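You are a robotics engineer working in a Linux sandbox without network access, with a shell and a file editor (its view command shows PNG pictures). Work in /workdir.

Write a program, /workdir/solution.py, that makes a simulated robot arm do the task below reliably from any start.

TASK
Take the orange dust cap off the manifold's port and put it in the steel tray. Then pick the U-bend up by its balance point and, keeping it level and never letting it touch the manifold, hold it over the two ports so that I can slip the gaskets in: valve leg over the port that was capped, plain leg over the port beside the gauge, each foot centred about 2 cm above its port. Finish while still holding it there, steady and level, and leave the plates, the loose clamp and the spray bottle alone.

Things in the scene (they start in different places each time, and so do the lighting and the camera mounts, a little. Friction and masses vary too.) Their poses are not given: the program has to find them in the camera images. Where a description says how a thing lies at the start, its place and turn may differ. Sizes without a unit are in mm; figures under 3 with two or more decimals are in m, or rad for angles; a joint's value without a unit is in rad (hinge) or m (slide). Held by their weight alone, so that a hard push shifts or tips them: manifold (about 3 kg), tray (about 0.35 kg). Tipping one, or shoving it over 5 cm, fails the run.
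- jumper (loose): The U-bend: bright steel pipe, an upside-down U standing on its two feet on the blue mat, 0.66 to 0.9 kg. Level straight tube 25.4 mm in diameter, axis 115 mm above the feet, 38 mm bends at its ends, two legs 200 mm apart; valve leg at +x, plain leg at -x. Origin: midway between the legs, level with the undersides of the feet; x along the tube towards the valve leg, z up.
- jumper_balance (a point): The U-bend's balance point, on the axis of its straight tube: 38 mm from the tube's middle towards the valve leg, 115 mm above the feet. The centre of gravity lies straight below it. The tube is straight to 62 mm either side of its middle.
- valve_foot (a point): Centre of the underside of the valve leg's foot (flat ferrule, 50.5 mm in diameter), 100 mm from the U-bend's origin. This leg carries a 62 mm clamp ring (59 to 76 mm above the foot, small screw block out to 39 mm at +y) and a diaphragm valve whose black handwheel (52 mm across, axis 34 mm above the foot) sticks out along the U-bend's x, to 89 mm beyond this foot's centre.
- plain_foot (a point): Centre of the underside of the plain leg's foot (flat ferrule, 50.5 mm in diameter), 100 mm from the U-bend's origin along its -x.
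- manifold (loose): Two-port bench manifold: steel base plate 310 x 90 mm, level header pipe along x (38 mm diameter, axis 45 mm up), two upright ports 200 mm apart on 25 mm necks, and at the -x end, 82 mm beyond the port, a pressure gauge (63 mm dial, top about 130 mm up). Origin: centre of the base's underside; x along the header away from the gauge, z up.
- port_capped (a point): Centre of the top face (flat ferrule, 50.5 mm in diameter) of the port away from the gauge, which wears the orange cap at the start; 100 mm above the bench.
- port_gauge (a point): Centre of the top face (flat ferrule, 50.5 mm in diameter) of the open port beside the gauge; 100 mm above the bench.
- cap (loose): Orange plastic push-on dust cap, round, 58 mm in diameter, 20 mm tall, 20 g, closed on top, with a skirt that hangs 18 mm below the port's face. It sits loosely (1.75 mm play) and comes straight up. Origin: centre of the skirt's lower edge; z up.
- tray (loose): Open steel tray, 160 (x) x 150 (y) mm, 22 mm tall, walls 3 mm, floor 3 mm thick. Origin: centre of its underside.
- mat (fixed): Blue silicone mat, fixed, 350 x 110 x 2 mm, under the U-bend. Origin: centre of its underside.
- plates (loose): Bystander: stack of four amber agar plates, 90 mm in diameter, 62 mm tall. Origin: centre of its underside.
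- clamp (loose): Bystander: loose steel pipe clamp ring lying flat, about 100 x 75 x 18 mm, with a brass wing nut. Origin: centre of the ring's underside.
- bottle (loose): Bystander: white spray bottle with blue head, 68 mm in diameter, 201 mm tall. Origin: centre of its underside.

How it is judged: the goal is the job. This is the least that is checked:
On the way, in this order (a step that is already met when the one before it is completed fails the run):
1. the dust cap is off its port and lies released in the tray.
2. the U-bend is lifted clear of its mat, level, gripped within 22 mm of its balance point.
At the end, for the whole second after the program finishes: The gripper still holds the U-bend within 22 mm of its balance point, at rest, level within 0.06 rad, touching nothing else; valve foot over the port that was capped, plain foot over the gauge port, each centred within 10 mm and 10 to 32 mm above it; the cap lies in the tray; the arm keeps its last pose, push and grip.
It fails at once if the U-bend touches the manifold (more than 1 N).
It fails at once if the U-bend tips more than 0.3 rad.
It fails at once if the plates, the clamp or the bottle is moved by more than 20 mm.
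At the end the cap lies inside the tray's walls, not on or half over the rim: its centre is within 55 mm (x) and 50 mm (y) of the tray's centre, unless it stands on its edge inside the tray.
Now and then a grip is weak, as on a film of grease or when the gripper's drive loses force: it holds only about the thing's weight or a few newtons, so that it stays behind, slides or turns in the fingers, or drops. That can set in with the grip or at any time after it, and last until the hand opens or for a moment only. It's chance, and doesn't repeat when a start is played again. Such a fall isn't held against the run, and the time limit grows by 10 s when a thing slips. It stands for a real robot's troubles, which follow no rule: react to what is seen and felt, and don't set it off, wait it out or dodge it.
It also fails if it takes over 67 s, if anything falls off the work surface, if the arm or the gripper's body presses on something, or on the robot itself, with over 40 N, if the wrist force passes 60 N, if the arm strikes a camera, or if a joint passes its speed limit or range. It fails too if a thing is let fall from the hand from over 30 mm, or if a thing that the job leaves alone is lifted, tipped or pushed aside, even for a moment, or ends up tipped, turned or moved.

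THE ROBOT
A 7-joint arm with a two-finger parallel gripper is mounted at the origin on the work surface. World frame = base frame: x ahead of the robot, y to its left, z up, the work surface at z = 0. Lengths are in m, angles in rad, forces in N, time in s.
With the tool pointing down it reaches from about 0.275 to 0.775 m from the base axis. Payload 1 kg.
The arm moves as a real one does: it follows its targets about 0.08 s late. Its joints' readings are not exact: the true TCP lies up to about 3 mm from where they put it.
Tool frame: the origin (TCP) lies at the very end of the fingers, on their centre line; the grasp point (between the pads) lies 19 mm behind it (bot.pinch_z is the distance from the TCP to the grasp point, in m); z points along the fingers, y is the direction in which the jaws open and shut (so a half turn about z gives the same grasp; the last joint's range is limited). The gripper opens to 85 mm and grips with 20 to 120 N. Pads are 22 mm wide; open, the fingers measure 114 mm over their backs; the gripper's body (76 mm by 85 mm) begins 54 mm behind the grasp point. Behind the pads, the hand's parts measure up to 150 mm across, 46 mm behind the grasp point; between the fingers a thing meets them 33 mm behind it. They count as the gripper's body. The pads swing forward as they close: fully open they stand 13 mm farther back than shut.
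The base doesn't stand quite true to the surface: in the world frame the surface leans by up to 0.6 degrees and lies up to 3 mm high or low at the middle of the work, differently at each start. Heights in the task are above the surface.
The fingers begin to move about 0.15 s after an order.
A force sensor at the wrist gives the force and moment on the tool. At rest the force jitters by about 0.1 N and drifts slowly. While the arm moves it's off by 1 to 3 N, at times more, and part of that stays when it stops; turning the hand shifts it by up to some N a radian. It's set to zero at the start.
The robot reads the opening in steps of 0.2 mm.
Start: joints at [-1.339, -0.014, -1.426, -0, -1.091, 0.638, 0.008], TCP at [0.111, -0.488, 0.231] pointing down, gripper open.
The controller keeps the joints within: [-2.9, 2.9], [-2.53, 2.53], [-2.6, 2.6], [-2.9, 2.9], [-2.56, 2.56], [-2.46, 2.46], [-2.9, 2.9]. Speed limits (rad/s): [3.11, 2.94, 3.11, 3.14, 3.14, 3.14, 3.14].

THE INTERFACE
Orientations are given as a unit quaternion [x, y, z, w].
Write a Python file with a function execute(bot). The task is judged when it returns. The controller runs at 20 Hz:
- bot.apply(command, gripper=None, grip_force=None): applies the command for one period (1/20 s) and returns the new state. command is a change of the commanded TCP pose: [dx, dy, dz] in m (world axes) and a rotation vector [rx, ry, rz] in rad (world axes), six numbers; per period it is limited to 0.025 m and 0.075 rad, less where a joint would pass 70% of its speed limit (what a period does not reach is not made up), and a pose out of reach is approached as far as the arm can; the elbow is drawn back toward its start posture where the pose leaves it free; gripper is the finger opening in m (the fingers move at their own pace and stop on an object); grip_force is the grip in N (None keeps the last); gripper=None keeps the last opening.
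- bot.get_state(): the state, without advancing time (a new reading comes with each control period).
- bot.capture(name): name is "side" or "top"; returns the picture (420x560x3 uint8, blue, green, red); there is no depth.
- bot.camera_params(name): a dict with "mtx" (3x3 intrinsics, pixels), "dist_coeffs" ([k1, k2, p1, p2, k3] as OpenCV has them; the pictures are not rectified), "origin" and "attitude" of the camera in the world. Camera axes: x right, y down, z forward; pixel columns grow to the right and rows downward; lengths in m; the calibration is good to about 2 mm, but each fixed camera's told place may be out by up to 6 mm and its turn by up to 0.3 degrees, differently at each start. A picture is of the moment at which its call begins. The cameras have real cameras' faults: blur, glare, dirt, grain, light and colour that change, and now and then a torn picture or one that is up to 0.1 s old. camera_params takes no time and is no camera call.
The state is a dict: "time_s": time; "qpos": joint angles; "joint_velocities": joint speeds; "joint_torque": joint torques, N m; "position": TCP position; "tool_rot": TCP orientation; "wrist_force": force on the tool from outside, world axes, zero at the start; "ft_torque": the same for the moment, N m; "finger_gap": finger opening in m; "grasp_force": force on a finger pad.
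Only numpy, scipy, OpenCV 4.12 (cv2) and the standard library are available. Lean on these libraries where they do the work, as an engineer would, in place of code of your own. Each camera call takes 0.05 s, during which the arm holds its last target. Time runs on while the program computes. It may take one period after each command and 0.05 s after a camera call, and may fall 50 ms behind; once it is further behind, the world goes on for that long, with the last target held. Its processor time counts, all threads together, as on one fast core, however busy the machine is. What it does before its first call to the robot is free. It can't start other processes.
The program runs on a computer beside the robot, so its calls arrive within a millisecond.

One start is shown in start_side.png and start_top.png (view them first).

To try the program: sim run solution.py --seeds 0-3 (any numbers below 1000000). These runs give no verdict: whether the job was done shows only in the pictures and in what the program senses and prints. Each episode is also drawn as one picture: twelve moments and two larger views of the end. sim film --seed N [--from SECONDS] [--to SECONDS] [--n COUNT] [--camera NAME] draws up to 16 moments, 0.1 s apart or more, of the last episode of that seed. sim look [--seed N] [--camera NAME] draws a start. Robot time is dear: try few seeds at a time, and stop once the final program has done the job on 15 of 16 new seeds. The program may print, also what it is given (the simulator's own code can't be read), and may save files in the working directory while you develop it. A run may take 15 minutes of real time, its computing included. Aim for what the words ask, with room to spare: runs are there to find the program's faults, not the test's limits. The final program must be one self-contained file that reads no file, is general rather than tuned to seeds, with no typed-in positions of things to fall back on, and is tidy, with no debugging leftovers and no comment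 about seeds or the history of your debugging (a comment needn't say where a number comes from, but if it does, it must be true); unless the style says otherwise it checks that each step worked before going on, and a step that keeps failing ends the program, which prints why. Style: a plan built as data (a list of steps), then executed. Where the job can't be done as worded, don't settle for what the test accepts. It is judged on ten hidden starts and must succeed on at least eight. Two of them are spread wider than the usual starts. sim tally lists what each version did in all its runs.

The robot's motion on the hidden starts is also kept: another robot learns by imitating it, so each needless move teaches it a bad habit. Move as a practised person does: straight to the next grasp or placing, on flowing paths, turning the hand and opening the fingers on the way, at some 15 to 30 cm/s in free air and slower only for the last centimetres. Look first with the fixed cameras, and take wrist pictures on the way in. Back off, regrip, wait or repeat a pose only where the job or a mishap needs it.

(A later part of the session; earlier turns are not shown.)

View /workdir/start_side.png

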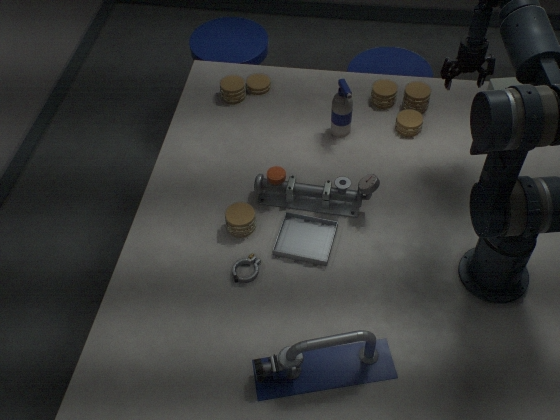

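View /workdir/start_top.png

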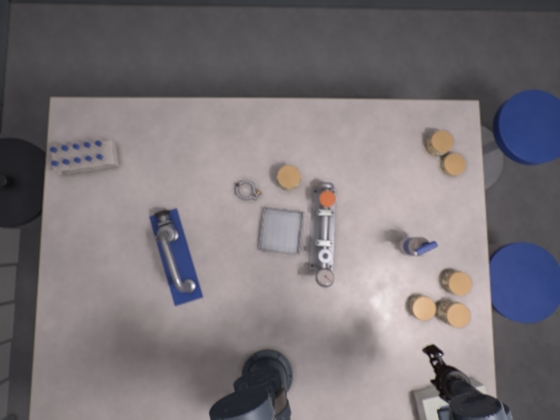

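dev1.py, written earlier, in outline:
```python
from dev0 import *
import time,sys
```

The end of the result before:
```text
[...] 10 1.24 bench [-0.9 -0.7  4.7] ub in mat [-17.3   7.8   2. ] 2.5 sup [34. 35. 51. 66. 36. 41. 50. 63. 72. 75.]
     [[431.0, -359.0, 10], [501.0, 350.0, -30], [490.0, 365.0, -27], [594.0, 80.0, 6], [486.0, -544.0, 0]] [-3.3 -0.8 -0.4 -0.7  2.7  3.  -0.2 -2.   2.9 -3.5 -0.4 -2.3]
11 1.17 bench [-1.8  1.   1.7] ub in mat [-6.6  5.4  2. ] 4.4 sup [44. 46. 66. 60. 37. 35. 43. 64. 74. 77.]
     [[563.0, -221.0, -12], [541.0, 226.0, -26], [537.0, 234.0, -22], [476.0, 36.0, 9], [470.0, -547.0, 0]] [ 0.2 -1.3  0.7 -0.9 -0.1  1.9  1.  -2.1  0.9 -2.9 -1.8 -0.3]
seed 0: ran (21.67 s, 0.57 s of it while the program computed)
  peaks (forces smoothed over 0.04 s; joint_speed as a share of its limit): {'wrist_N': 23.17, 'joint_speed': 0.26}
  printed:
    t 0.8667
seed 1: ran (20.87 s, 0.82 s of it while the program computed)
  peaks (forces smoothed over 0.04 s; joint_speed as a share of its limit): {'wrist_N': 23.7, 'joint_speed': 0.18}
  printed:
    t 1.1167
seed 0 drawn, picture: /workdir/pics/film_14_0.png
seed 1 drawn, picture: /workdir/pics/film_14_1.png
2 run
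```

View /workdir/pics/film_14_0.png

```bash
cd /workdir; cat > dev3.py <<'E'
from dev1 import *
np.set_printoptions(precision=1,suppress=True,linewidth=200,floatmode='fixed')
A=[]
for e in (0,1):
    L=pickle.load(open('exp/e%02d.pkl'%e,'rb'))
    S=L['states']
    for i,(tag,p,k,s) in enumerate(S):
        if tag in('tocap','totray','toub','carry') and i%6 or e==1 and tag not in ('capclose','ubclose','end'): continue
        er=(Rotation.from_quat(s['tool_rot'])*Rotation.from_matrix(rotation(p)@np.diag([1.,-1,-1])).inv()).as_rotvec()
        print('%.2f'%s['time_s'],tag,'%.0f'%(1e3*k.get('gripper',-.001)),'gap %.1f gf %.1f'%(s['finger_gap']*1e3,s['grasp_force']),(s['position']-p[:3])*1e3,er*1e3,'F',s['wrist_force']@rotation(p),'T',s['ft_torque']@rotation(p)*100)
    A.append(np.vstack([np.hstack([f[k][0] for tag,f,s in L['pics'] if tag in ('tray','grip','hover','end')]) for k in (0,1)]))
cv2.imwrite('a.png',np.vstack(A))
E
python3 dev3.py
```

View /workdir/a.png

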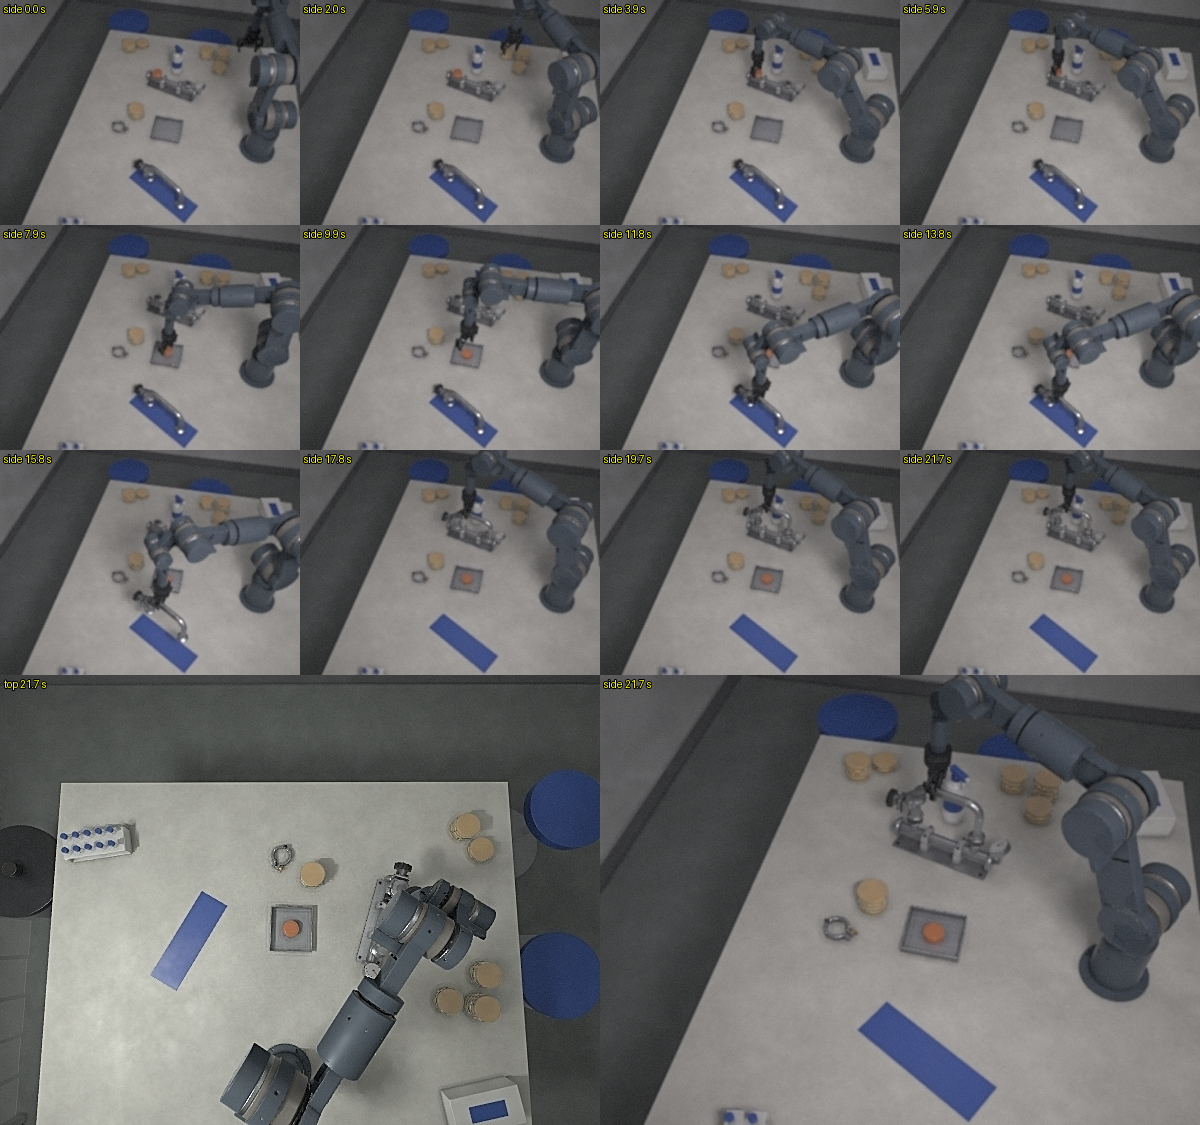

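```text
0.92 tocap 76 gap 85.4 gf 0.0 [-1.1 -0.3  0.0] [ 1.3  0.2 -2.4] F [-0.1  0.1  0.0] T [-0.2  0.2 -0.4]
1.22 tocap 76 gap 75.9 gf 0.0 [-12.5  -2.7  -0.4] [  0.7   0.2 -27.1] F [-0.2  0.3 -1.0] T [-4.4 -0.2 -0.1]
1.52 tocap 76 gap 75.9 gf 0.0 [-15.9  -2.8   2.1] [ -5.8  -2.8 -33.6] F [-1.5  0.3 -0.4] T [-3.0  2.6  0.6]
1.82 tocap 76 gap 75.9 gf 0.0 [-15.9  -2.7   2.1] [ -5.0  -3.3 -33.1] F [-1.8 -1.7 -1.1] T [-5.2  4.7  0.2]
2.12 tocap 76 gap 75.9 gf 0.0 [-16.1  -2.6   2.3] [ -4.5  -3.8 -33.0] F [-2.1 -3.0  1.1] T [-7.9  7.0  0.7]
2.42 tocap 76 gap 75.9 gf 0.0 [-16.3  -2.6   2.5] [ -3.9  -4.2 -33.0] F [-2.5 -2.0  0.0] T [-8.3  8.5  2.1]
2.72 tocap 76 gap 75.9 gf 0.0 [-16.4  -2.6   2.8] [ -3.4  -4.5 -33.0] F [-3.7 -0.9 -1.7] T [-9.2 12.7  2.6]
3.02 tocap 76 gap 75.9 gf 0.0 [-13.8  -2.8  12.0] [ -4.9  -7.7 -29.4] F [-3.8 -5.5  2.2] T [-9.5 13.2  2.9]
3.32 tocap 76 gap 75.9 gf 0.0 [-1.1 -0.6 25.3] [-5.2 -8.8 -5.9] F [-1.9 -4.5  0.9] T [-8.2 11.1  2.8]
3.62 tocap 76 gap 75.9 gf 0.0 [ 0.0  0.9 11.6] [-0.9 -1.6  1.2] F [-4.9 -3.6 -1.8] T [-11.7  16.0   3.2]
3.92 tocap 76 gap 75.9 gf 0.0 [0.9 0.3 3.5] [-1.3 -2.3  1.5] F [-4.3 -2.9 -0.9] T [-10.1  16.2   3.7]
3.97 settle -1 gap 75.9 gf 0.0 [0.8 0.4 1.9] [-1.0 -1.8  1.5] F [-4.6 -3.2 -0.6] T [-10.7  15.7   2.8]
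4.02 settle -1 gap 75.9 gf 0.0 [0.7 0.5 1.1] [-0.8 -1.5  1.5] F [-4.9 -2.8 -0.1] T [-10.1  16.6   3.2]
4.07 settle -1 gap 75.9 gf 0.0 [0.7 0.4 1.0] [-0.9 -1.6  1.5] F [-4.6 -2.9  0.4] T [-9.8 15.9  3.8]
4.12 settle -1 gap 75.9 gf 0.0 [0.8 0.4 1.0] [-1.0 -1.8  1.5] F [-4.4 -3.1  0.1] T [-10.1  15.6   2.8]
4.17 capclose 76 gap 75.9 gf 0.0 [0.8 0.4 1.0] [-1.1 -1.9  1.5] F [-4.6 -3.1  0.0] T [-9.3 16.0  3.4]
4.22 capclose 75 gap 75.9 gf 0.0 [0.9 0.3 1.0] [-1.2 -2.2  1.5] F [-4.3 -2.8  0.2] T [-9.5 14.8  3.7]
4.27 capclose 74 gap 75.9 gf 0.0 [0.9 0.1 1.1] [-1.3 -2.3  1.3] F [-4.3 -3.1  0.1] T [-9.9 14.7  3.2]
4.32 capclose 73 gap 75.9 gf 0.0 [ 0.8 -0.1  1.0] [-1.4 -2.4  1.0] F [-4.4 -2.9 -0.1] T [-10.3  15.5   2.7]
4.37 capclose 72 gap 75.0 gf 0.0 [ 0.7 -0.3  1.0] [-1.4 -2.5  0.7] F [-4.7 -3.0 -0.4] T [-11.3  16.1   3.8]
4.42 capclose 71 gap 74.1 gf 0.0 [ 0.7 -0.4  1.0] [-1.5 -2.7  0.5] F [-4.7 -3.0 -0.3] T [-10.8  16.2   3.4]
4.47 capclose 70 gap 73.0 gf 0.0 [ 0.7 -0.6  1.0] [-1.6 -2.8  0.3] F [-4.5 -2.9 -0.3] T [-10.3  15.0   3.4]
4.52 capclose 69 gap 72.1 gf 0.0 [ 0.6 -0.6  0.8] [-1.5 -2.6  0.2] F [-4.4 -3.1 -0.2] T [-11.1  15.9   3.8]
4.57 capclose 68 gap 71.0 gf 0.0 [ 0.5 -0.6  0.5] [-1.4 -2.5  0.1] F [-4.3 -3.0 -0.2] T [-10.5  15.2   3.6]
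4.62 capclose 67 gap 70.1 gf 0.0 [ 0.5 -0.7  0.3] [-1.3 -2.3  0.1] F [-4.5 -3.2 -0.2] T [-10.3  15.2   3.5]
4.67 capclose 66 gap 68.9 gf 0.0 [ 0.4 -0.6  0.2] [-1.2 -2.1  0.1] F [-4.4 -3.4 -0.3] T [-11.0  15.6   3.8]
4.72 capclose 65 gap 68.0 gf 0.0 [ 0.2 -0.5  0.1] [-0.8 -1.5  0.0] F [-4.5 -3.1  0.0] T [-10.2  16.3   3.6]
4.77 capclose 64 gap 67.1 gf 0.0 [-0.0 -0.4  0.0] [-0.5 -1.0  0.0] F [-4.6 -3.4 -0.1] T [-11.4  15.9   3.3]
4.82 capclose 63 gap 66.0 gf 0.0 [-0.1 -0.3 -0.0] [-0.4 -0.8  0.0] F [-4.4 -3.1 -0.1] T [-10.5  15.7   2.9]
4.87 capclose 62 gap 65.1 gf 0.0 [-0.2 -0.3 -0.1] [-0.3 -0.6  0.0] F [-4.4 -3.2  0.0] T [-10.9  15.2   3.7]
4.92 capclose 61 gap 64.0 gf 0.0 [-0.3 -0.2 -0.1] [-0.2 -0.4  0.0] F [-4.4 -3.0 -0.0] T [-9.8 14.7  4.3]
4.97 capclose 60 gap 63.1 gf 0.0 [-0.4 -0.2 -0.1] [-0.1 -0.3  0.0] F [-4.4 -3.1 -0.0] T [-10.5  16.0   2.6]
5.02 capclose 59 gap 61.9 gf 0.0 [-0.4 -0.2 -0.1] [-0.0 -0.1  0.0] F [-4.5 -3.2 -0.1] T [-10.8  15.6   3.4]
5.07 capclose 58 gap 61.0 gf 0.0 [-0.5 -0.1 -0.2] [ 0.0 -0.0  0.0] F [-4.4 -3.3 -0.2] T [-11.3  14.9   2.4]
5.12 capclose 57 gap 60.1 gf 0.0 [-0.5 -0.1 -0.2] [0.1 0.0 0.0] F [-4.6 -3.2 -0.1] T [-11.0  15.4   3.0]
5.17 capclose 56 gap 59.0 gf 0.1 [-0.6 -0.1 -0.2] [0.1 0.1 0.0] F [-4.5 -3.6  0.1] T [-16.2  13.8   3.6]
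5.22 capclose 55 gap 58.3 gf 11.4 [-0.5 -0.1 -0.0] [ 0.0 -0.1  0.0] F [-5.6 -3.2  7.3] T [-10.7  37.8   3.5]
5.27 capclose 54 gap 57.9 gf 20.7 [-0.4 -0.2  0.1] [-0.2 -0.3 -0.0] F [-5.1 -3.2  2.9] T [-6.6 30.2  3.1]
5.32 capclose 53 gap 57.9 gf 21.1 [-0.4 -0.2  0.1] [-0.2 -0.4  0.0] F [-4.7 -3.3  2.4] T [-11.8  20.5   3.3]
5.37 capclose 52 gap 57.9 gf 21.1 [-0.4 -0.2  0.1] [-0.2 -0.4  0.0] F [-4.4 -3.3  3.0] T [-12.8  17.2   3.7]
5.42 capclose 51 gap 57.9 gf 21.1 [-0.4 -0.2  0.1] [-0.2 -0.4  0.0] F [-4.5 -3.2  1.7] T [-12.2  17.7   3.8]
5.47 capclose 0 gap 57.9 gf 21.4 [-0.4 -0.2  0.1] [-0.2 -0.3 -0.0] F [-4.5 -3.3  1.4] T [-11.2  15.1   3.3]
5.52 capclose 0 gap 57.9 gf 21.5 [-0.4 -0.2  0.1] [-0.1 -0.3  0.0] F [-5.1 -3.2  2.1] T [-8.7 25.5  2.8]
5.57 capclose 0 gap 57.9 gf 21.4 [-0.4 -0.2  0.2] [-0.1 -0.2  0.0] F [-4.8 -3.2  1.2] T [-9.2 21.4  3.2]
5.62 capclose 0 gap 57.9 gf 21.4 [-0.3 -0.2  0.2] [-0.1 -0.2  0.1] F [-4.9 -3.1  1.2] T [-9.3 21.4  3.4]
5.72 totray -1 gap 57.9 gf 21.5 [-0.3 -0.2 -3.0] [-0.0 -0.2  0.0] F [-4.2 -3.4 -0.4] T [-10.5  15.7   3.0]
6.02 totray -1 gap 57.9 gf 21.7 [ -0.7  -2.9 -17.9] [3.3 5.5 2.5] F [-4.6 -2.8 -0.1] T [-10.6  16.1   2.8]
6.32 totray -1 gap 57.9 gf 21.7 [  8.3 -22.3   8.1] [ -6.1 -11.0   8.9] F [-4.6 -5.5  1.5] T [-14.8  11.3   2.9]
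6.62 totray -1 gap 57.9 gf 21.7 [  6.8 -20.3   5.8] [-2.2 -5.1 12.0] F [-4.2 -3.1 -0.3] T [-10.1  13.8   3.1]
6.92 totray -1 gap 57.9 gf 21.7 [  7.5 -20.0   5.9] [-1.9 -5.8 11.9] F [-5.0 -3.6  1.0] T [-11.0  12.3   2.6]
7.22 totray -1 gap 57.9 gf 21.7 [  8.2 -19.4   9.2] [-1.4 -7.3 11.7] F [-4.1 -2.3 -0.0] T [-9.9 11.8  2.5]
7.52 totray -1 gap 57.9 gf 21.7 [ 4.7 -8.7 23.5] [-0.4 -7.1  7.3] F [-3.6 -2.5  0.2] T [-8.9 17.0  2.1]
7.82 totray -1 gap 57.9 gf 21.7 [ 2.6 -1.1 18.5] [-0.3 -8.8 -0.7] F [-3.0 -1.6 -1.1] T [-10.5   8.4   1.6]
8.12 totray -1 gap 57.9 gf 21.7 [ 0.7 -0.7  4.4] [ 0.0 -1.8 -1.3] F [-3.3 -2.7 -0.2] T [-9.9  9.7  1.7]
8.22 rel 74 gap 57.9 gf 21.7 [ 0.5 -0.4  1.9] [-0.0 -1.6 -0.7] F [-3.3 -2.8 -0.2] T [-10.0   9.8   1.6]
8.27 rel 74 gap 57.9 gf 21.7 [ 0.3 -0.2  1.2] [ 0.0 -1.3 -0.6] F [-3.0 -2.8 -0.3] T [-9.2 10.8  2.0]
8.32 rel 74 gap 57.9 gf 21.7 [ 0.4 -0.2  1.2] [-0.0 -1.5 -0.4] F [-3.0 -2.9  0.0] T [-10.6  10.9   2.2]
8.37 rel 74 gap 63.5 gf 0.0 [ 0.5 -0.1  1.2] [-0.0 -1.8 -0.4] F [-2.9 -3.1  0.3] T [-9.6  9.8  2.0]
8.42 rel 74 gap 70.5 gf 0.0 [ 0.6 -0.1  1.2] [-0.0 -2.0 -0.3] F [-3.0 -2.9  0.3] T [-10.0  10.4   2.1]
8.47 rel 74 gap 73.9 gf 0.0 [ 0.6 -0.0  1.2] [ 0.0 -2.0 -0.3] F [-3.1 -3.0  0.3] T [-10.6   9.5   2.3]
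9.02 toub 74 gap 73.9 gf 0.0 [ -4.2   0.1 -15.9] [ 0.4  8.8 -0.2] F [-3.5 -3.3 -0.9] T [-11.8  13.4   2.4]
9.32 toub 74 gap 73.9 gf 0.0 [  0.4  -0.3 -17.7] [-0.0 -2.4 -0.2] F [-2.5 -2.8 -0.6] T [-9.1  9.1  2.4]
9.62 toub 74 gap 73.9 gf 0.0 [  2.4 -12.8  -8.8] [ 0.1 -7.9 -3.4] F [-0.8 -2.2  1.4] T [-13.4   7.8   2.0]
9.92 toub 74 gap 73.9 gf 0.0 [  2.7 -18.6   5.6] [  2.0 -12.6  -1.3] F [-3.6 -2.1 -1.0] T [-9.2  9.5  1.7]
10.22 toub 74 gap 73.9 gf 0.0 [  0.1 -18.6   6.3] [ 2.8 -8.3 -0.1] F [-4.6 -2.9  0.0] T [-11.0   9.4   1.5]
10.52 toub 74 gap 73.9 gf 0.0 [  0.1 -18.6   6.6] [ 3.9 -7.7  0.1] F [-2.2 -3.5  0.2] T [-11.0  10.7   2.0]
10.82 toub 74 gap 73.9 gf 0.0 [ 0.2 -5.3 19.4] [ 4.7 -7.2  2.6] F [-3.1 -4.5 -0.2] T [-10.3  15.5   1.8]
11.12 toub 74 gap 73.9 gf 0.0 [-2.0 -1.5  6.4] [-3.7  3.7  0.0] F [-3.1 -4.3 -1.3] T [-12.4  11.2   1.7]
11.42 settle 45 gap 73.9 gf 0.0 [ 0.3 -0.3  1.7] [-0.7 -1.8  0.1] F [-2.6 -3.2 -0.8] T [-9.9 10.2  2.1]
11.47 settle 45 gap 73.9 gf 0.0 [ 0.2 -0.4  1.1] [-0.9 -1.5  0.1] F [-2.9 -2.9 -0.6] T [-9.7  9.9  2.8]
11.52 settle 45 gap 73.9 gf 0.0 [ 0.2 -0.4  1.0] [-0.9 -1.6  0.1] F [-2.9 -2.8 -0.1] T [-10.3  10.5   1.5]
11.57 settle 45 gap 68.3 gf 0.0 [ 0.2 -0.3  1.0] [-0.8 -1.7  0.1] F [-3.0 -2.7 -0.1] T [-9.0  9.8  2.3]
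11.62 settle 45 gap 61.0 gf 0.0 [ 0.3 -0.3  1.0] [-0.7 -1.8  0.1] F [-3.0 -2.8 -0.1] T [-10.1   9.6   2.2]
11.67 settle 45 gap 53.8 gf 0.0 [ 0.2 -0.3  1.0] [-0.7 -1.8  0.1] F [-2.9 -2.8  0.1] T [-9.5 10.0  2.6]
11.72 settle 45 gap 46.3 gf 0.0 [ 0.3 -0.3  1.0] [-0.7 -1.8  0.1] F [-2.9 -2.7 -0.1] T [-9.4 10.2  1.9]
11.77 settle 45 gap 45.0 gf 0.0 [ 0.3 -0.3  1.0] [-0.6 -2.0  0.1] F [-2.9 -2.8 -0.0] T [-9.6 10.5  1.9]
11.82 settle 45 gap 45.0 gf 0.0 [ 0.3 -0.3  1.0] [-0.6 -2.0  0.1] F [-2.8 -2.7 -0.1] T [-9.0 10.2  2.1]
11.87 settle 45 gap 45.0 gf 0.0 [ 0.4 -0.3  1.0] [-0.5 -2.1  0.1] F [-2.9 -2.8  0.1] T [-9.1 10.6  1.8]
11.92 settle 45 gap 45.0 gf 0.0 [ 0.4 -0.2  1.0] [-0.5 -2.1  0.1] F [-2.7 -2.6  0.0] T [-9.3  9.5  1.5]
11.97 settle 45 gap 45.0 gf 0.0 [ 0.4 -0.2  1.0] [-0.5 -2.1  0.1] F [-2.9 -2.6 -0.0] T [-9.7  9.4  1.9]
12.02 ubclose 45 gap 45.0 gf 0.0 [ 0.4 -0.2  1.0] [-0.4 -2.2  0.1] F [-2.8 -2.7 -0.1] T [-9.4 10.1  2.1]
12.07 ubclose 44 gap 45.0 gf 0.0 [ 0.4 -0.2  0.9] [-0.5 -2.2  0.1] F [-2.6 -2.6  0.1] T [-9.5  9.4  2.0]
12.12 ubclose 43 gap 45.0 gf 0.0 [ 0.4 -0.2  0.8] [-0.6 -2.0  0.1] F [-2.7 -2.6  0.1] T [-9.6 10.4  2.2]
12.17 ubclose 42 gap 45.0 gf 0.0 [ 0.3 -0.3  0.6] [-0.7 -1.8  0.1] F [-2.8 -2.7 -0.1] T [-8.9 10.0  1.9]
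12.22 ubclose 41 gap 44.1 gf 0.0 [ 0.3 -0.3  0.5] [-0.8 -1.7  0.1] F [-2.9 -2.7  0.0] T [-9.3  9.9  2.3]
12.27 ubclose 40 gap 42.9 gf 0.0 [ 0.3 -0.3  0.5] [-0.8 -1.6  0.1] F [-2.9 -2.8 -0.0] T [-9.4 11.0  2.4]
12.32 ubclose 39 gap 42.0 gf 0.0 [ 0.3 -0.3  0.5] [-0.8 -1.7  0.1] F [-2.9 -2.6 -0.1] T [-10.0   9.9   2.2]
12.37 ubclose 38 gap 41.1 gf 0.0 [ 0.3 -0.2  0.5] [-0.7 -1.7  0.1] F [-2.9 -2.6 -0.0] T [-9.5 10.4  1.5]
12.42 ubclose 37 gap 40.0 gf 0.0 [ 0.3 -0.3  0.4] [-0.8 -1.7  0.1] F [-3.1 -2.7 -0.1] T [-9.5 10.3  1.8]
12.47 ubclose 36 gap 39.1 gf 0.0 [ 0.4 -0.3  0.4] [-0.7 -1.8  0.1] F [-3.1 -2.6  0.1] T [-8.9  9.8  2.4]
12.52 ubclose 35 gap 38.0 gf 0.0 [ 0.4 -0.3  0.5] [-0.7 -1.8  0.1] F [-2.9 -2.6 -0.1] T [-9.7 10.1  2.2]
12.57 ubclose 34 gap 37.1 gf 0.0 [ 0.4 -0.2  0.4] [-0.7 -1.8  0.1] F [-3.0 -2.5 -0.0] T [-9.8 10.2  1.5]
12.62 ubclose 33 gap 35.9 gf 0.0 [ 0.4 -0.2  0.5] [-0.6 -1.9  0.1] F [-2.9 -2.6  0.1] T [-9.1  9.9  2.1]
12.67 ubclose 32 gap 35.0 gf 0.0 [ 0.4 -0.2  0.4] [-0.7 -1.9  0.1] F [-3.0 -2.8  0.0] T [-9.3  9.9  2.5]
12.72 ubclose 31 gap 34.1 gf 0.0 [ 0.4 -0.2  0.5] [-0.6 -2.0  0.1] F [-3.0 -2.6 -0.1] T [-8.8 10.1  2.0]
12.77 ubclose 30 gap 33.0 gf 0.0 [ 0.4 -0.2  0.5] [-0.6 -2.0  0.1] F [-2.9 -2.6  0.1] T [-9.0  9.6  1.9]
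12.82 ubclose 29 gap 32.1 gf 0.0 [ 0.4 -0.2  0.5] [-0.5 -2.0  0.1] F [-2.9 -2.6 -0.1] T [-9.1 10.0  2.1]
12.87 ubclose 28 gap 31.0 gf 0.0 [ 0.4 -0.2  0.4] [-0.5 -2.0  0.1] F [-2.9 -2.6  0.1] T [-9.9 10.4  1.8]
12.92 ubclose 27 gap 30.1 gf 0.0 [ 0.4 -0.3  0.4] [-0.7 -1.9  0.1] F [-2.8 -2.8 -0.1] T [-10.3  10.0   2.0]
12.97 ubclose 26 gap 28.9 gf 0.0 [ 0.2 -0.4  0.4] [-0.9 -1.5  0.1] F [-2.7 -2.8  0.3] T [-10.2   9.5   1.9]
13.02 ubclose 25 gap 28.0 gf 0.0 [ 0.1 -0.4  0.4] [-1.0 -1.3  0.1] F [-2.6 -2.7  0.0] T [-9.2 10.0  1.0]
13.07 ubclose 24 gap 27.1 gf 0.0 [ 0.1 -0.4  0.4] [-1.1 -1.1  0.1] F [-2.7 -2.5  0.1] T [-8.6  9.5  2.3]
13.12 ubclose 23 gap 26.0 gf 0.7 [-0.1 -0.6  0.4] [-1.4 -0.8  0.1] F [-1.9 -4.1  1.1] T [-34.3  -9.2   2.6]
13.17 ubclose 22 gap 25.1 gf 6.1 [-0.2 -0.6  0.3] [-1.5 -0.6  0.1] F [-2.3 -4.1  2.6] T [-38.1   0.5   0.5]
13.22 ubclose 21 gap 24.6 gf 19.8 [-0.2 -0.6  0.4] [-1.5 -0.6  0.0] F [-2.4 -5.3  5.6] T [-52.6   2.5  -0.2]
13.27 ubclose 20 gap 24.6 gf 19.8 [-0.2 -0.6  0.4] [-1.5 -0.6  0.1] F [-2.2 -5.1  5.4] T [-50.7  -1.7  -0.7]
13.32 ubclose 19 gap 24.6 gf 19.8 [-0.2 -0.6  0.4] [-1.5 -0.6  0.0] F [-2.0 -5.2  5.4] T [-51.0  -0.7  -0.9]
13.37 ubclose 0 gap 23.1 gf 96.8 [-0.2 -0.6  0.6] [-1.5 -0.7  0.1] F [-3.5 -8.0 22.5] T [-100.7   19.4   -1.7]
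13.42 ubclose 0 gap 23.1 gf 96.8 [-0.2 -0.6  0.5] [-1.5 -0.6  0.1] F [-3.2 -7.9 22.6] T [-97.7  12.5  -1.5]
13.47 ubclose 0 gap 23.1 gf 96.8 [-0.2 -0.6  0.5] [-1.5 -0.6  0.1] F [-3.2 -7.8 22.6] T [-98.2  12.5  -2.3]
13.52 ubclose 0 gap 23.1 gf 96.8 [-0.2 -0.6  0.5] [-1.5 -0.6  0.0] F [-3.2 -7.9 22.7] T [-98.0  12.2  -2.1]
13.57 ubclose 0 gap 23.1 gf 96.8 [-0.2 -0.6  0.5] [-1.5 -0.6  0.0] F [-3.3 -8.0 22.6] T [-97.8  11.7  -3.0]
13.62 ubclose 0 gap 23.1 gf 96.8 [-0.2 -0.7  0.6] [-1.6 -0.6 -0.0] F [-3.2 -7.9 22.7] T [-98.3  11.5  -2.7]
13.67 ubclose 0 gap 23.1 gf 96.8 [-0.2 -0.6  0.6] [-1.5 -0.7  0.1] F [-3.1 -7.9 22.6] T [-97.5  12.6  -1.4]
13.72 ubclose 0 gap 23.1 gf 96.8 [-0.2 -0.6  0.5] [-1.5 -0.6  0.0] F [-3.2 -8.0 22.6] T [-97.9  12.6  -2.5]
14.07 lift -1 gap 23.1 gf 96.8 [-0.2 -0.7 -0.8] [-1.6 -0.6  0.0] F [-2.8 -7.4 22.7] T [-88.8   4.2  -2.2]
14.12 lift -1 gap 23.1 gf 97.1 [-0.2 -0.7 -2.8] [-1.7 -0.4  0.0] F [-0.6 -6.3 15.9] T [-62.9 -28.6  -2.7]
14.17 lift -1 gap 23.1 gf 98.0 [-0.4 -0.8 -6.7] [-1.9 -0.0  0.1] F [-2.2 -1.8 -2.7] T [15.0 -6.8 -1.1]
14.22 lift -1 gap 23.1 gf 98.2 [ -1.4  -1.4 -11.6] [-3.9  3.0  0.1] F [-2.4 -1.8 -7.7] T [4.6 4.3 1.0]
14.27 lift -1 gap 23.1 gf 98.2 [ -3.3  -2.7 -14.3] [-8.0  9.1  0.0] F [-2.9 -4.3 -8.7] T [-20.1  10.6   1.8]
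14.32 lift -1 gap 23.1 gf 98.2 [ -3.9  -3.1 -13.8] [-9.6 11.6  0.1] F [-3.9 -4.0 -7.5] T [-26.1  21.3   1.4]
14.37 lift -1 gap 23.1 gf 98.2 [ -2.7  -2.3 -11.0] [-7.5  8.4  0.0] F [-3.4 -3.3 -7.0] T [-13.5  12.9   2.7]
14.42 lift -1 gap 23.1 gf 98.2 [-0.9 -1.1 -7.5] [-4.1  3.3  0.0] F [-2.2 -2.3 -6.6] T [-1.0  2.2  1.4]
14.47 lift -1 gap 23.1 gf 98.3 [ 0.3 -0.3 -3.8] [-1.5 -0.5  0.0] F [-2.5 -2.0 -5.1] T [-1.9  6.1  2.0]
14.52 lift -1 gap 23.1 gf 98.3 [ 0.9  0.1 -1.4] [-0.3 -2.5  0.0] F [-3.0 -1.9 -5.4] T [-5.0  8.3  2.1]
14.57 lifted -1 gap 23.1 gf 98.3 [0.9 0.1 0.4] [ 0.1 -2.9  0.0] F [-2.7 -2.9 -5.9] T [-9.6  8.4  1.9]
14.62 lifted -1 gap 23.1 gf 98.3 [ 0.6 -0.1  0.9] [-0.2 -2.5  0.0] F [-2.9 -3.0 -6.8] T [-11.8  10.1   1.9]
14.67 lifted -1 gap 23.1 gf 98.3 [ 0.4 -0.2  0.9] [-0.5 -2.1 -0.0] F [-2.9 -2.9 -7.2] T [-11.8  11.1   1.6]
14.72 lifted -1 gap 23.1 gf 98.3 [ 0.4 -0.2  0.9] [-0.6 -2.0  0.0] F [-2.9 -2.7 -7.1] T [-10.3   9.2   1.8]
14.77 lifted -1 gap 23.1 gf 98.3 [ 0.4 -0.2  0.9] [-0.6 -1.9 -0.0] F [-2.9 -2.6 -7.1] T [-9.1  8.9  2.1]
14.82 lifted -1 gap 23.1 gf 98.3 [ 0.4 -0.2  0.9] [-0.6 -1.9 -0.0] F [-3.0 -2.7 -7.1] T [-9.8  9.3  1.9]
15.32 carry -1 gap 23.1 gf 98.2 [-2.0 -1.8 -9.7] [-5.0  4.6  0.0] F [-3.5 -3.5 -9.1] T [-14.6  11.3   1.9]
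15.62 carry -1 gap 23.1 gf 98.3 [ -0.8   2.6 -17.4] [-1.6 -0.5 -1.6] F [-1.3 -1.3 -6.6] T [-3.6 14.7 -1.1]
15.92 carry -1 gap 23.1 gf 98.3 [-0.4 19.0 -0.8] [ 2.8 -7.9 -4.5] F [-3.1 -1.1 -7.3] T [-7.6 25.0  3.0]
16.22 carry -1 gap 23.1 gf 98.4 [-1.2 18.3  6.3] [ 0.6 -5.6 -8.3] F [-2.5 -3.3 -7.6] T [-11.3  11.2   2.1]
16.52 carry -1 gap 23.1 gf 98.4 [-1.1 18.1  6.2] [-0.2 -5.9 -8.5] F [-4.5 -1.6 -6.1] T [-10.9  11.6   2.3]
16.82 carry -1 gap 23.1 gf 98.4 [-1.9 17.8  6.2] [-1.1 -5.9 -8.7] F [-3.3 -1.9 -5.8] T [-8.6  9.8  2.9]
17.12 carry -1 gap 23.1 gf 98.4 [-3.9 17.8  6.4] [-2.2 -7.1 -9.0] F [-4.1 -1.9 -5.0] T [-9.5 13.7  3.0]
17.42 carry -1 gap 23.1 gf 98.4 [-4.0 18.0  6.6] [-3.2 -6.5 -9.2] F [-4.8 -2.8 -8.7] T [-9.6 14.6  2.8]
17.72 carry -1 gap 23.1 gf 98.4 [-4.1 18.2  6.9] [-3.9 -5.7 -9.3] F [-6.6 -3.0 -7.0] T [-8.9 15.6  3.2]
18.02 carry -1 gap 23.1 gf 98.4 [-3.9 16.7  7.2] [-4.4 -4.9 -9.2] F [-6.0 -3.3 -7.7] T [-15.0  12.7   2.5]
18.32 carry -1 gap 23.1 gf 98.3 [-0.8  0.3 13.6] [-5.9 -6.4 -4.4] F [-3.4 -4.0 -7.2] T [-27.4  -5.3   2.6]
18.62 hover -1 gap 23.1 gf 98.3 [-1.6  0.3  1.9] [ 0.9  1.1 -0.6] F [-5.1 -2.6 -7.5] T [-7.9 21.0  3.7]
18.67 hover -1 gap 23.1 gf 98.3 [-1.2  0.1  1.4] [ 0.3  0.2 -0.5] F [-4.6 -3.1 -7.4] T [-8.5 13.4  3.1]
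18.72 hover -1 gap 23.1 gf 98.3 [-0.8 -0.2  1.2] [-0.2 -0.7 -0.5] F [-4.3 -3.0 -6.9] T [-10.4  10.4   3.5]
18.77 hover -1 gap 23.1 gf 98.3 [-0.6 -0.3  1.1] [-0.3 -0.8 -0.5] F [-4.6 -3.2 -6.8] T [-9.4 14.3  3.2]
18.82 hover -1 gap 23.1 gf 98.3 [-0.6 -0.3  0.9] [-0.2 -0.6 -0.5] F [-4.8 -2.6 -6.8] T [-9.3 16.0  3.2]
18.87 hover -1 gap 23.1 gf 98.3 [-0.6 -0.3  0.7] [-0.1 -0.5 -0.5] F [-4.6 -2.9 -7.0] T [-10.3  15.1   3.1]
19.22 down -1 gap 23.1 gf 98.3 [-0.4 -0.4  1.7] [-0.0 -0.4 -0.4] F [-4.8 -2.9 -6.6] T [-7.4 18.5  2.7]
19.27 down -1 gap 23.1 gf 98.3 [ 0.1 -0.8  3.7] [-1.1 -2.0 -0.5] F [-5.2 -3.1 -6.7] T [-8.8 21.2  3.6]
19.32 down -1 gap 23.1 gf 98.3 [ 1.0 -1.3  7.0] [-2.7 -4.6 -0.4] F [-4.6 -3.5 -5.8] T [-10.0  15.0   3.4]
19.37 down -1 gap 23.1 gf 98.3 [ 1.7 -1.7  8.6] [-4.0 -6.6 -0.4] F [-4.0 -3.5 -6.4] T [-12.5   5.6   3.1]
19.42 down -1 gap 23.1 gf 98.3 [ 1.6 -1.7  7.8] [-3.7 -6.3 -0.4] F [-3.9 -3.1 -6.8] T [-11.0   5.4   2.9]
19.47 down -1 gap 23.1 gf 98.3 [ 0.6 -1.1  5.8] [-2.0 -3.6 -0.4] F [-5.1 -3.5 -7.4] T [-8.8 14.0  3.9]
19.52 down -1 gap 23.1 gf 98.3 [-0.4 -0.4  2.7] [-0.1 -0.5 -0.4] F [-4.5 -3.3 -7.2] T [-7.8 18.7  2.7]
19.57 down -1 gap 23.1 gf 98.3 [-1.0 -0.0  1.0] [ 1.3  1.5 -0.4] F [-4.6 -3.2 -7.8] T [-9.2 21.1  3.4]
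19.62 end -1 gap 23.1 gf 98.3 [-0.9  0.1 -0.5] [ 1.8  1.5 -0.3] F [-4.5 -2.6 -7.7] T [-7.0 16.7  3.1]
19.67 end -1 gap 23.1 gf 98.3 [-0.6 -0.0 -0.7] [ 1.3  0.7 -0.4] F [-4.6 -2.8 -6.9] T [-10.0  12.2   3.2]
19.72 end -1 gap 23.1 gf 98.3 [-0.4 -0.2 -0.6] [ 1.0  0.1 -0.3] F [-4.4 -3.1 -6.7] T [-10.0  11.1   3.6]
19.77 end -1 gap 23.1 gf 98.3 [-0.4 -0.2 -0.6] [ 0.9  0.1 -0.3] F [-4.4 -3.0 -6.6] T [-9.7 14.4  3.1]
19.82 end -1 gap 23.1 gf 98.3 [-0.4 -0.2 -0.6] [ 0.9  0.1 -0.4] F [-4.5 -3.1 -6.3] T [-8.6 15.2  4.0]
19.87 end -1 gap 23.1 gf 98.3 [-0.4 -0.2 -0.6] [ 1.0  0.1 -0.3] F [-4.4 -3.2 -6.5] T [-9.3 14.2  3.4]
19.92 end -1 gap 23.1 gf 98.3 [-0.4 -0.2 -0.6] [ 1.0  0.1 -0.4] F [-4.4 -3.0 -6.6] T [-9.9 13.8  2.9]
19.97 end -1 gap 23.1 gf 98.3 [-0.4 -0.2 -0.6] [ 0.9  0.0 -0.3] F [-4.4 -3.0 -6.5] T [-9.4 14.6  3.2]
20.02 end -1 gap 23.1 gf 98.3 [-0.4 -0.1 -0.6] [ 1.0  0.1 -0.3] F [-4.5 -2.9 -6.6] T [-9.3 14.4  3.3]
20.07 end -1 gap 23.1 gf 98.3 [-0.4 -0.1 -0.6] [ 0.9  0.1 -0.3] F [-4.4 -3.0 -6.6] T [-9.2 14.1  3.1]
4.62 capclose 76 gap 75.9 gf 0.0 [0.5 0.3 0.6] [-0.5 -1.1  1.1] F [ 2.0  4.7 -0.0] T [ 3.3 -0.6  8.6]
4.67 capclose 75 gap 75.9 gf 0.0 [0.5 0.2 0.6] [-0.6 -1.2  1.1] F [ 2.0  4.6 -0.1] T [ 2.2 -1.0  7.6]
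4.72 capclose 74 gap 75.9 gf 0.0 [0.6 0.2 0.6] [-0.7 -1.4  1.1] F [ 2.0  4.8 -0.0] T [ 2.2 -1.5  8.7]
4.77 capclose 73 gap 75.9 gf 0.0 [0.6 0.2 0.6] [-0.7 -1.5  1.1] F [2.1 4.9 0.0] T [ 2.5 -0.9  8.9]
4.82 capclose 72 gap 75.0 gf 0.0 [0.6 0.2 0.6] [-0.8 -1.6  1.1] F [ 2.1  4.9 -0.0] T [ 3.0 -1.5  8.8]
4.87 capclose 71 gap 74.1 gf 0.0 [0.7 0.2 0.6] [-0.9 -1.7  1.1] F [2.1 4.8 0.1] T [ 2.4 -1.5  8.7]
4.92 capclose 70 gap 73.0 gf 0.0 [0.7 0.2 0.6] [-0.9 -1.8  1.1] F [ 2.1  4.8 -0.0] T [ 3.0 -0.8  8.7]
4.97 capclose 69 gap 72.1 gf 0.0 [0.7 0.1 0.6] [-1.0 -1.9  1.1] F [1.9 4.7 0.0] T [ 2.6 -0.8  8.6]
5.02 capclose 68 gap 71.0 gf 0.0 [0.7 0.1 0.5] [-0.9 -1.9  1.0] F [2.0 4.8 0.2] T [ 3.3 -1.9  8.9]
5.07 capclose 67 gap 70.1 gf 0.0 [0.7 0.0 0.3] [-0.9 -1.7  0.9] F [1.9 4.8 0.1] T [ 2.8 -1.1  8.1]
5.12 capclose 66 gap 68.9 gf 0.0 [ 0.6 -0.1  0.1] [-0.8 -1.6  0.6] F [2.1 4.9 0.2] T [ 2.2 -0.7  9.4]
5.17 capclose 65 gap 68.0 gf 0.0 [ 0.5 -0.2 -0.0] [-0.8 -1.5  0.4] F [2.0 5.0 0.2] T [ 2.1 -1.5  9.4]
5.22 capclose 64 gap 67.1 gf 0.0 [ 0.4 -0.3 -0.1] [-0.7 -1.5  0.2] F [2.3 4.9 0.3] T [ 1.1 -2.5  9.4]
5.27 capclose 63 gap 66.0 gf 0.0 [ 0.2 -0.3 -0.1] [-0.6 -1.1  0.2] F [2.2 5.1 0.0] T [ 2.2 -1.3  9.4]
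5.32 capclose 62 gap 65.1 gf 0.0 [ 0.0 -0.2 -0.2] [-0.3 -0.6  0.1] F [2.0 5.0 0.4] T [ 2.3 -0.9  8.9]
5.37 capclose 61 gap 64.0 gf 0.0 [-0.1 -0.1 -0.2] [-0.1 -0.4  0.1] F [2.1 5.0 0.3] T [ 2.3 -1.5  9.1]
5.42 capclose 60 gap 63.1 gf 0.0 [-0.2 -0.1 -0.2] [-0.0 -0.2  0.1] F [2.2 4.9 0.1] T [ 2.2 -1.6  9.2]
5.47 capclose 59 gap 61.9 gf 0.0 [-0.2 -0.1 -0.3] [ 0.0 -0.1  0.1] F [2.0 4.9 0.3] T [ 1.4 -1.1  9.0]
5.52 capclose 58 gap 61.0 gf 0.0 [-0.3 -0.1 -0.3] [0.1 0.1 0.0] F [2.1 4.8 0.4] T [ 2.2 -1.4  8.9]
5.57 capclose 57 gap 60.1 gf 0.6 [-0.2 -0.1 -0.3] [-0.1 -0.2  0.0] F [2.1 3.8 1.4] T [-21.6   4.9   7.3]
5.62 capclose 56 gap 59.0 gf 3.7 [-0.1 -0.3 -0.3] [-0.4 -0.7 -0.0] F [1.2 3.2 3.1] T [-40.1  11.2   6.2]
5.67 capclose 55 gap 58.3 gf 15.7 [-0.1 -0.4 -0.2] [-0.5 -0.9 -0.2] F [1.3 4.2 9.0] T [-33.9   6.0   7.3]
5.72 capclose 54 gap 58.1 gf 19.5 [-0.1 -0.4 -0.2] [-0.5 -0.9 -0.2] F [ 1.2  4.6 10.2] T [-32.6  11.2   6.2]
5.77 capclose 53 gap 58.1 gf 19.5 [-0.1 -0.4 -0.2] [-0.5 -0.9 -0.2] F [ 1.0  4.6 10.0] T [-30.6  12.1   5.7]
5.82 capclose 52 gap 58.1 gf 19.5 [-0.1 -0.4 -0.2] [-0.5 -0.9 -0.2] F [ 1.1  4.5 10.0] T [-29.8  13.0   6.2]
5.87 capclose 51 gap 58.1 gf 19.5 [-0.1 -0.4 -0.2] [-0.5 -0.9 -0.2] F [ 1.3  4.5 10.1] T [-30.6  12.0   6.6]
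5.92 capclose 0 gap 58.1 gf 19.5 [-0.1 -0.4 -0.1] [-0.5 -0.9 -0.2] F [ 1.1  4.4 10.1] T [-31.2  12.8   6.2]
5.97 capclose 0 gap 58.1 gf 19.5 [-0.1 -0.4 -0.2] [-0.5 -0.9 -0.2] F [ 1.1  4.5 10.1] T [-32.6  11.5   6.3]
6.02 capclose 0 gap 58.1 gf 19.5 [-0.1 -0.4 -0.2] [-0.5 -0.9 -0.2] F [ 1.7  3.9 10.1] T [-42.8   2.5   7.4]
6.07 capclose 0 gap 58.1 gf 19.5 [-0.1 -0.4 -0.2] [-0.5 -0.8 -0.2] F [ 1.5  4.0 10.2] T [-39.9   4.6   7.9]
11.77 ubclose 45 gap 45.0 gf 0.0 [0.3 0.1 0.6] [ 0.5 -1.6 -0.1] F [1.7 4.4 0.1] T [ 1.3 -0.3  7.9]
11.82 ubclose 44 gap 45.0 gf 0.0 [0.3 0.1 0.6] [ 0.5 -1.6 -0.1] F [1.6 4.4 0.0] T [ 2.1 -0.3  8.5]
11.87 ubclose 43 gap 45.0 gf 0.0 [0.3 0.1 0.5] [ 0.5 -1.5 -0.1] F [1.5 4.5 0.2] T [ 1.9 -0.4  8.0]
11.92 ubclose 42 gap 45.0 gf 0.0 [0.2 0.1 0.3] [ 0.4 -1.3 -0.0] F [1.6 4.6 0.1] T [ 2.8 -0.9  8.4]
11.97 ubclose 41 gap 44.1 gf 0.0 [0.2 0.1 0.2] [ 0.4 -1.0 -0.1] F [1.8 4.2 0.1] T [ 1.6 -1.5  8.2]
12.02 ubclose 40 gap 42.9 gf 0.0 [0.2 0.1 0.0] [ 0.3 -0.9 -0.1] F [1.9 4.3 0.0] T [1.5 0.5 7.8]
12.07 ubclose 39 gap 42.0 gf 0.0 [0.2 0.1 0.0] [ 0.3 -0.9 -0.1] F [1.7 4.3 0.0] T [ 2.0 -0.4  7.9]
12.12 ubclose 38 gap 41.1 gf 0.0 [0.2 0.1 0.0] [ 0.3 -0.9 -0.1] F [1.7 4.4 0.1] T [ 2.1 -0.2  7.7]
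12.17 ubclose 37 gap 40.0 gf 0.0 [0.2 0.1 0.0] [ 0.4 -1.0 -0.1] F [1.6 4.4 0.0] T [ 1.7 -0.4  8.0]
12.22 ubclose 36 gap 39.1 gf 0.0 [0.2 0.1 0.0] [ 0.4 -1.0 -0.1] F [1.8 4.4 0.1] T [ 2.0 -1.3  8.0]
12.27 ubclose 35 gap 38.0 gf 0.0 [0.2 0.1 0.0] [ 0.4 -1.1 -0.1] F [ 1.7  4.5 -0.0] T [ 2.0 -0.4  8.3]
12.32 ubclose 34 gap 37.1 gf 0.0 [0.2 0.1 0.0] [ 0.4 -1.1 -0.1] F [1.6 4.4 0.1] T [ 2.5 -0.8  8.0]
12.37 ubclose 33 gap 35.9 gf 0.0 [0.3 0.1 0.0] [ 0.4 -1.2 -0.1] F [1.6 4.4 0.1] T [ 2.1 -1.0  7.7]
12.42 ubclose 32 gap 35.0 gf 0.0 [0.3 0.1 0.0] [ 0.4 -1.2 -0.1] F [1.6 4.3 0.2] T [ 1.6 -0.5  8.0]
12.47 ubclose 31 gap 34.1 gf 0.0 [0.3 0.1 0.0] [ 0.4 -1.2 -0.0] F [1.7 4.4 0.2] T [ 1.6 -0.8  7.8]
12.52 ubclose 30 gap 33.0 gf 0.0 [0.3 0.1 0.0] [ 0.4 -1.3 -0.1] F [1.6 4.5 0.3] T [ 1.9 -0.5  7.9]
12.57 ubclose 29 gap 32.1 gf 0.0 [0.3 0.1 0.0] [ 0.4 -1.3 -0.1] F [1.7 4.4 0.2] T [ 2.2 -0.8  7.5]
12.62 ubclose 28 gap 31.0 gf 0.0 [0.3 0.1 0.0] [ 0.4 -1.3 -0.1] F [1.8 4.5 0.4] T [ 1.7 -1.3  8.1]
12.67 ubclose 27 gap 30.1 gf 0.0 [ 0.1  0.0 -0.1] [ 0.3 -0.8 -0.0] F [1.6 4.5 0.5] T [ 1.9 -0.9  8.0]
12.72 ubclose 26 gap 28.9 gf 0.0 [-0.0  0.0 -0.0] [ 0.2 -0.6 -0.1] F [1.4 4.5 0.4] T [ 2.0 -0.7  7.9]
12.77 ubclose 25 gap 28.0 gf 0.0 [-0.1 -0.0 -0.1] [ 0.2 -0.4 -0.1] F [1.4 4.5 0.4] T [ 1.6 -0.6  8.2]
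12.82 ubclose 24 gap 27.1 gf 0.9 [-0.1 -0.0 -0.0] [ 0.2 -0.4 -0.1] F [1.9 3.0 1.8] T [-30.2  -7.1   7.3]
12.87 ubclose 23 gap 26.0 gf 0.8 [-0.1 -0.1 -0.1] [ 0.1 -0.3 -0.1] F [1.9 2.7 1.6] T [-29.3  -6.8   7.4]
12.92 ubclose 22 gap 25.1 gf 7.6 [-0.1 -0.1 -0.0] [ 0.1 -0.4 -0.2] F [1.4 1.2 5.3] T [-58.1   2.3  -2.0]
12.97 ubclose 21 gap 24.9 gf 19.6 [-0.1 -0.1  0.0] [ 0.1 -0.4 -0.2] F [1.8 0.8 8.4] T [-70.0  -4.4  -9.3]
13.02 ubclose 20 gap 24.9 gf 19.6 [-0.1 -0.1  0.0] [ 0.1 -0.4 -0.2] F [1.7 0.7 8.6] T [-68.8  -4.2  -9.4]
13.07 ubclose 19 gap 24.9 gf 19.6 [-0.1 -0.1  0.1] [ 0.1 -0.4 -0.2] F [1.8 0.8 8.6] T [-69.5  -3.6  -8.5]
13.12 ubclose 0 gap 23.1 gf 95.1 [-0.0 -0.1  0.2] [ 0.1 -0.6 -0.8] F [ 0.7 -1.1 21.9] T [-102.1   16.2  -15.4]
13.17 ubclose 0 gap 23.1 gf 96.8 [-0.0 -0.1  0.2] [ 0.1 -0.6 -0.8] F [ 0.5 -1.4 23.1] T [-110.3   17.6  -16.0]
13.22 ubclose 0 gap 23.1 gf 96.8 [-0.0 -0.1  0.2] [ 0.1 -0.6 -0.8] F [ 0.6 -1.6 23.1] T [-111.6   16.5  -16.6]
13.27 ubclose 0 gap 23.1 gf 96.8 [-0.0 -0.1  0.2] [ 0.1 -0.6 -0.7] F [ 0.5 -1.4 22.9] T [-111.9   18.1  -16.3]
13.32 ubclose 0 gap 23.1 gf 96.8 [-0.0 -0.1  0.2] [ 0.1 -0.6 -0.7] F [ 0.5 -1.5 23.0] T [-111.8   16.7  -16.3]
13.37 ubclose 0 gap 23.1 gf 96.8 [-0.0 -0.1  0.2] [ 0.1 -0.6 -0.7] F [ 0.6 -1.5 23.0] T [-111.3   17.6  -15.4]
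13.42 ubclose 0 gap 23.1 gf 96.8 [ 0.0 -0.1  0.2] [ 0.1 -0.6 -0.7] F [ 0.5 -1.5 23.0] T [-111.4   17.7  -16.1]
13.47 ubclose 0 gap 23.1 gf 96.8 [ 0.0 -0.1  0.2] [ 0.1 -0.6 -0.7] F [ 0.6 -1.5 23.0] T [-111.0   16.6  -15.7]
18.82 end -1 gap 22.8 gf 98.2 [-0.9  0.7 -1.0] [2.0 2.9 0.5] F [ 1.7  4.8 -8.9] T [6.0 3.1 9.2]
18.87 end -1 gap 22.8 gf 98.2 [-0.6  0.5 -1.2] [1.4 2.0 0.5] F [ 2.1  4.7 -7.4] T [ 2.1 -1.7  9.2]
18.92 end -1 gap 22.8 gf 98.2 [-0.4  0.3 -1.2] [1.0 1.5 0.5] F [ 2.1  4.5 -8.1] T [ 1.3 -3.7  8.2]
18.97 end -1 gap 22.8 gf 98.2 [-0.4  0.3 -1.2] [1.0 1.4 0.5] F [ 2.0  4.7 -7.9] T [ 2.8 -1.2  8.0]
19.02 end -1 gap 22.8 gf 98.2 [-0.4  0.3 -1.2] [1.0 1.4 0.5] F [ 2.0  4.6 -7.7] T [2.1 0.6 8.2]
19.07 end -1 gap 22.8 gf 98.2 [-0.3  0.3 -1.1] [0.9 1.3 0.5] F [ 2.0  4.6 -7.7] T [ 2.7 -1.6  8.4]
19.12 end -1 gap 22.8 gf 98.2 [-0.4  0.3 -1.1] [1.0 1.4 0.5] F [ 1.9  4.7 -7.9] T [ 3.2 -2.0  8.3]
19.17 end -1 gap 22.8 gf 98.2 [-0.4  0.3 -1.2] [1.0 1.4 0.5] F [ 1.9  4.6 -7.8] T [ 3.2 -0.2  8.4]
19.22 end -1 gap 22.8 gf 98.2 [-0.4  0.3 -1.2] [1.0 1.4 0.5] F [ 2.1  4.6 -7.8] T [ 4.6 -2.3  8.1]
19.27 end -1 gap 22.8 gf 98.2 [-0.4  0.2 -1.2] [1.0 1.4 0.3] F [ 2.0  4.5 -7.8] T [ 3.7 -1.7  8.4]
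```

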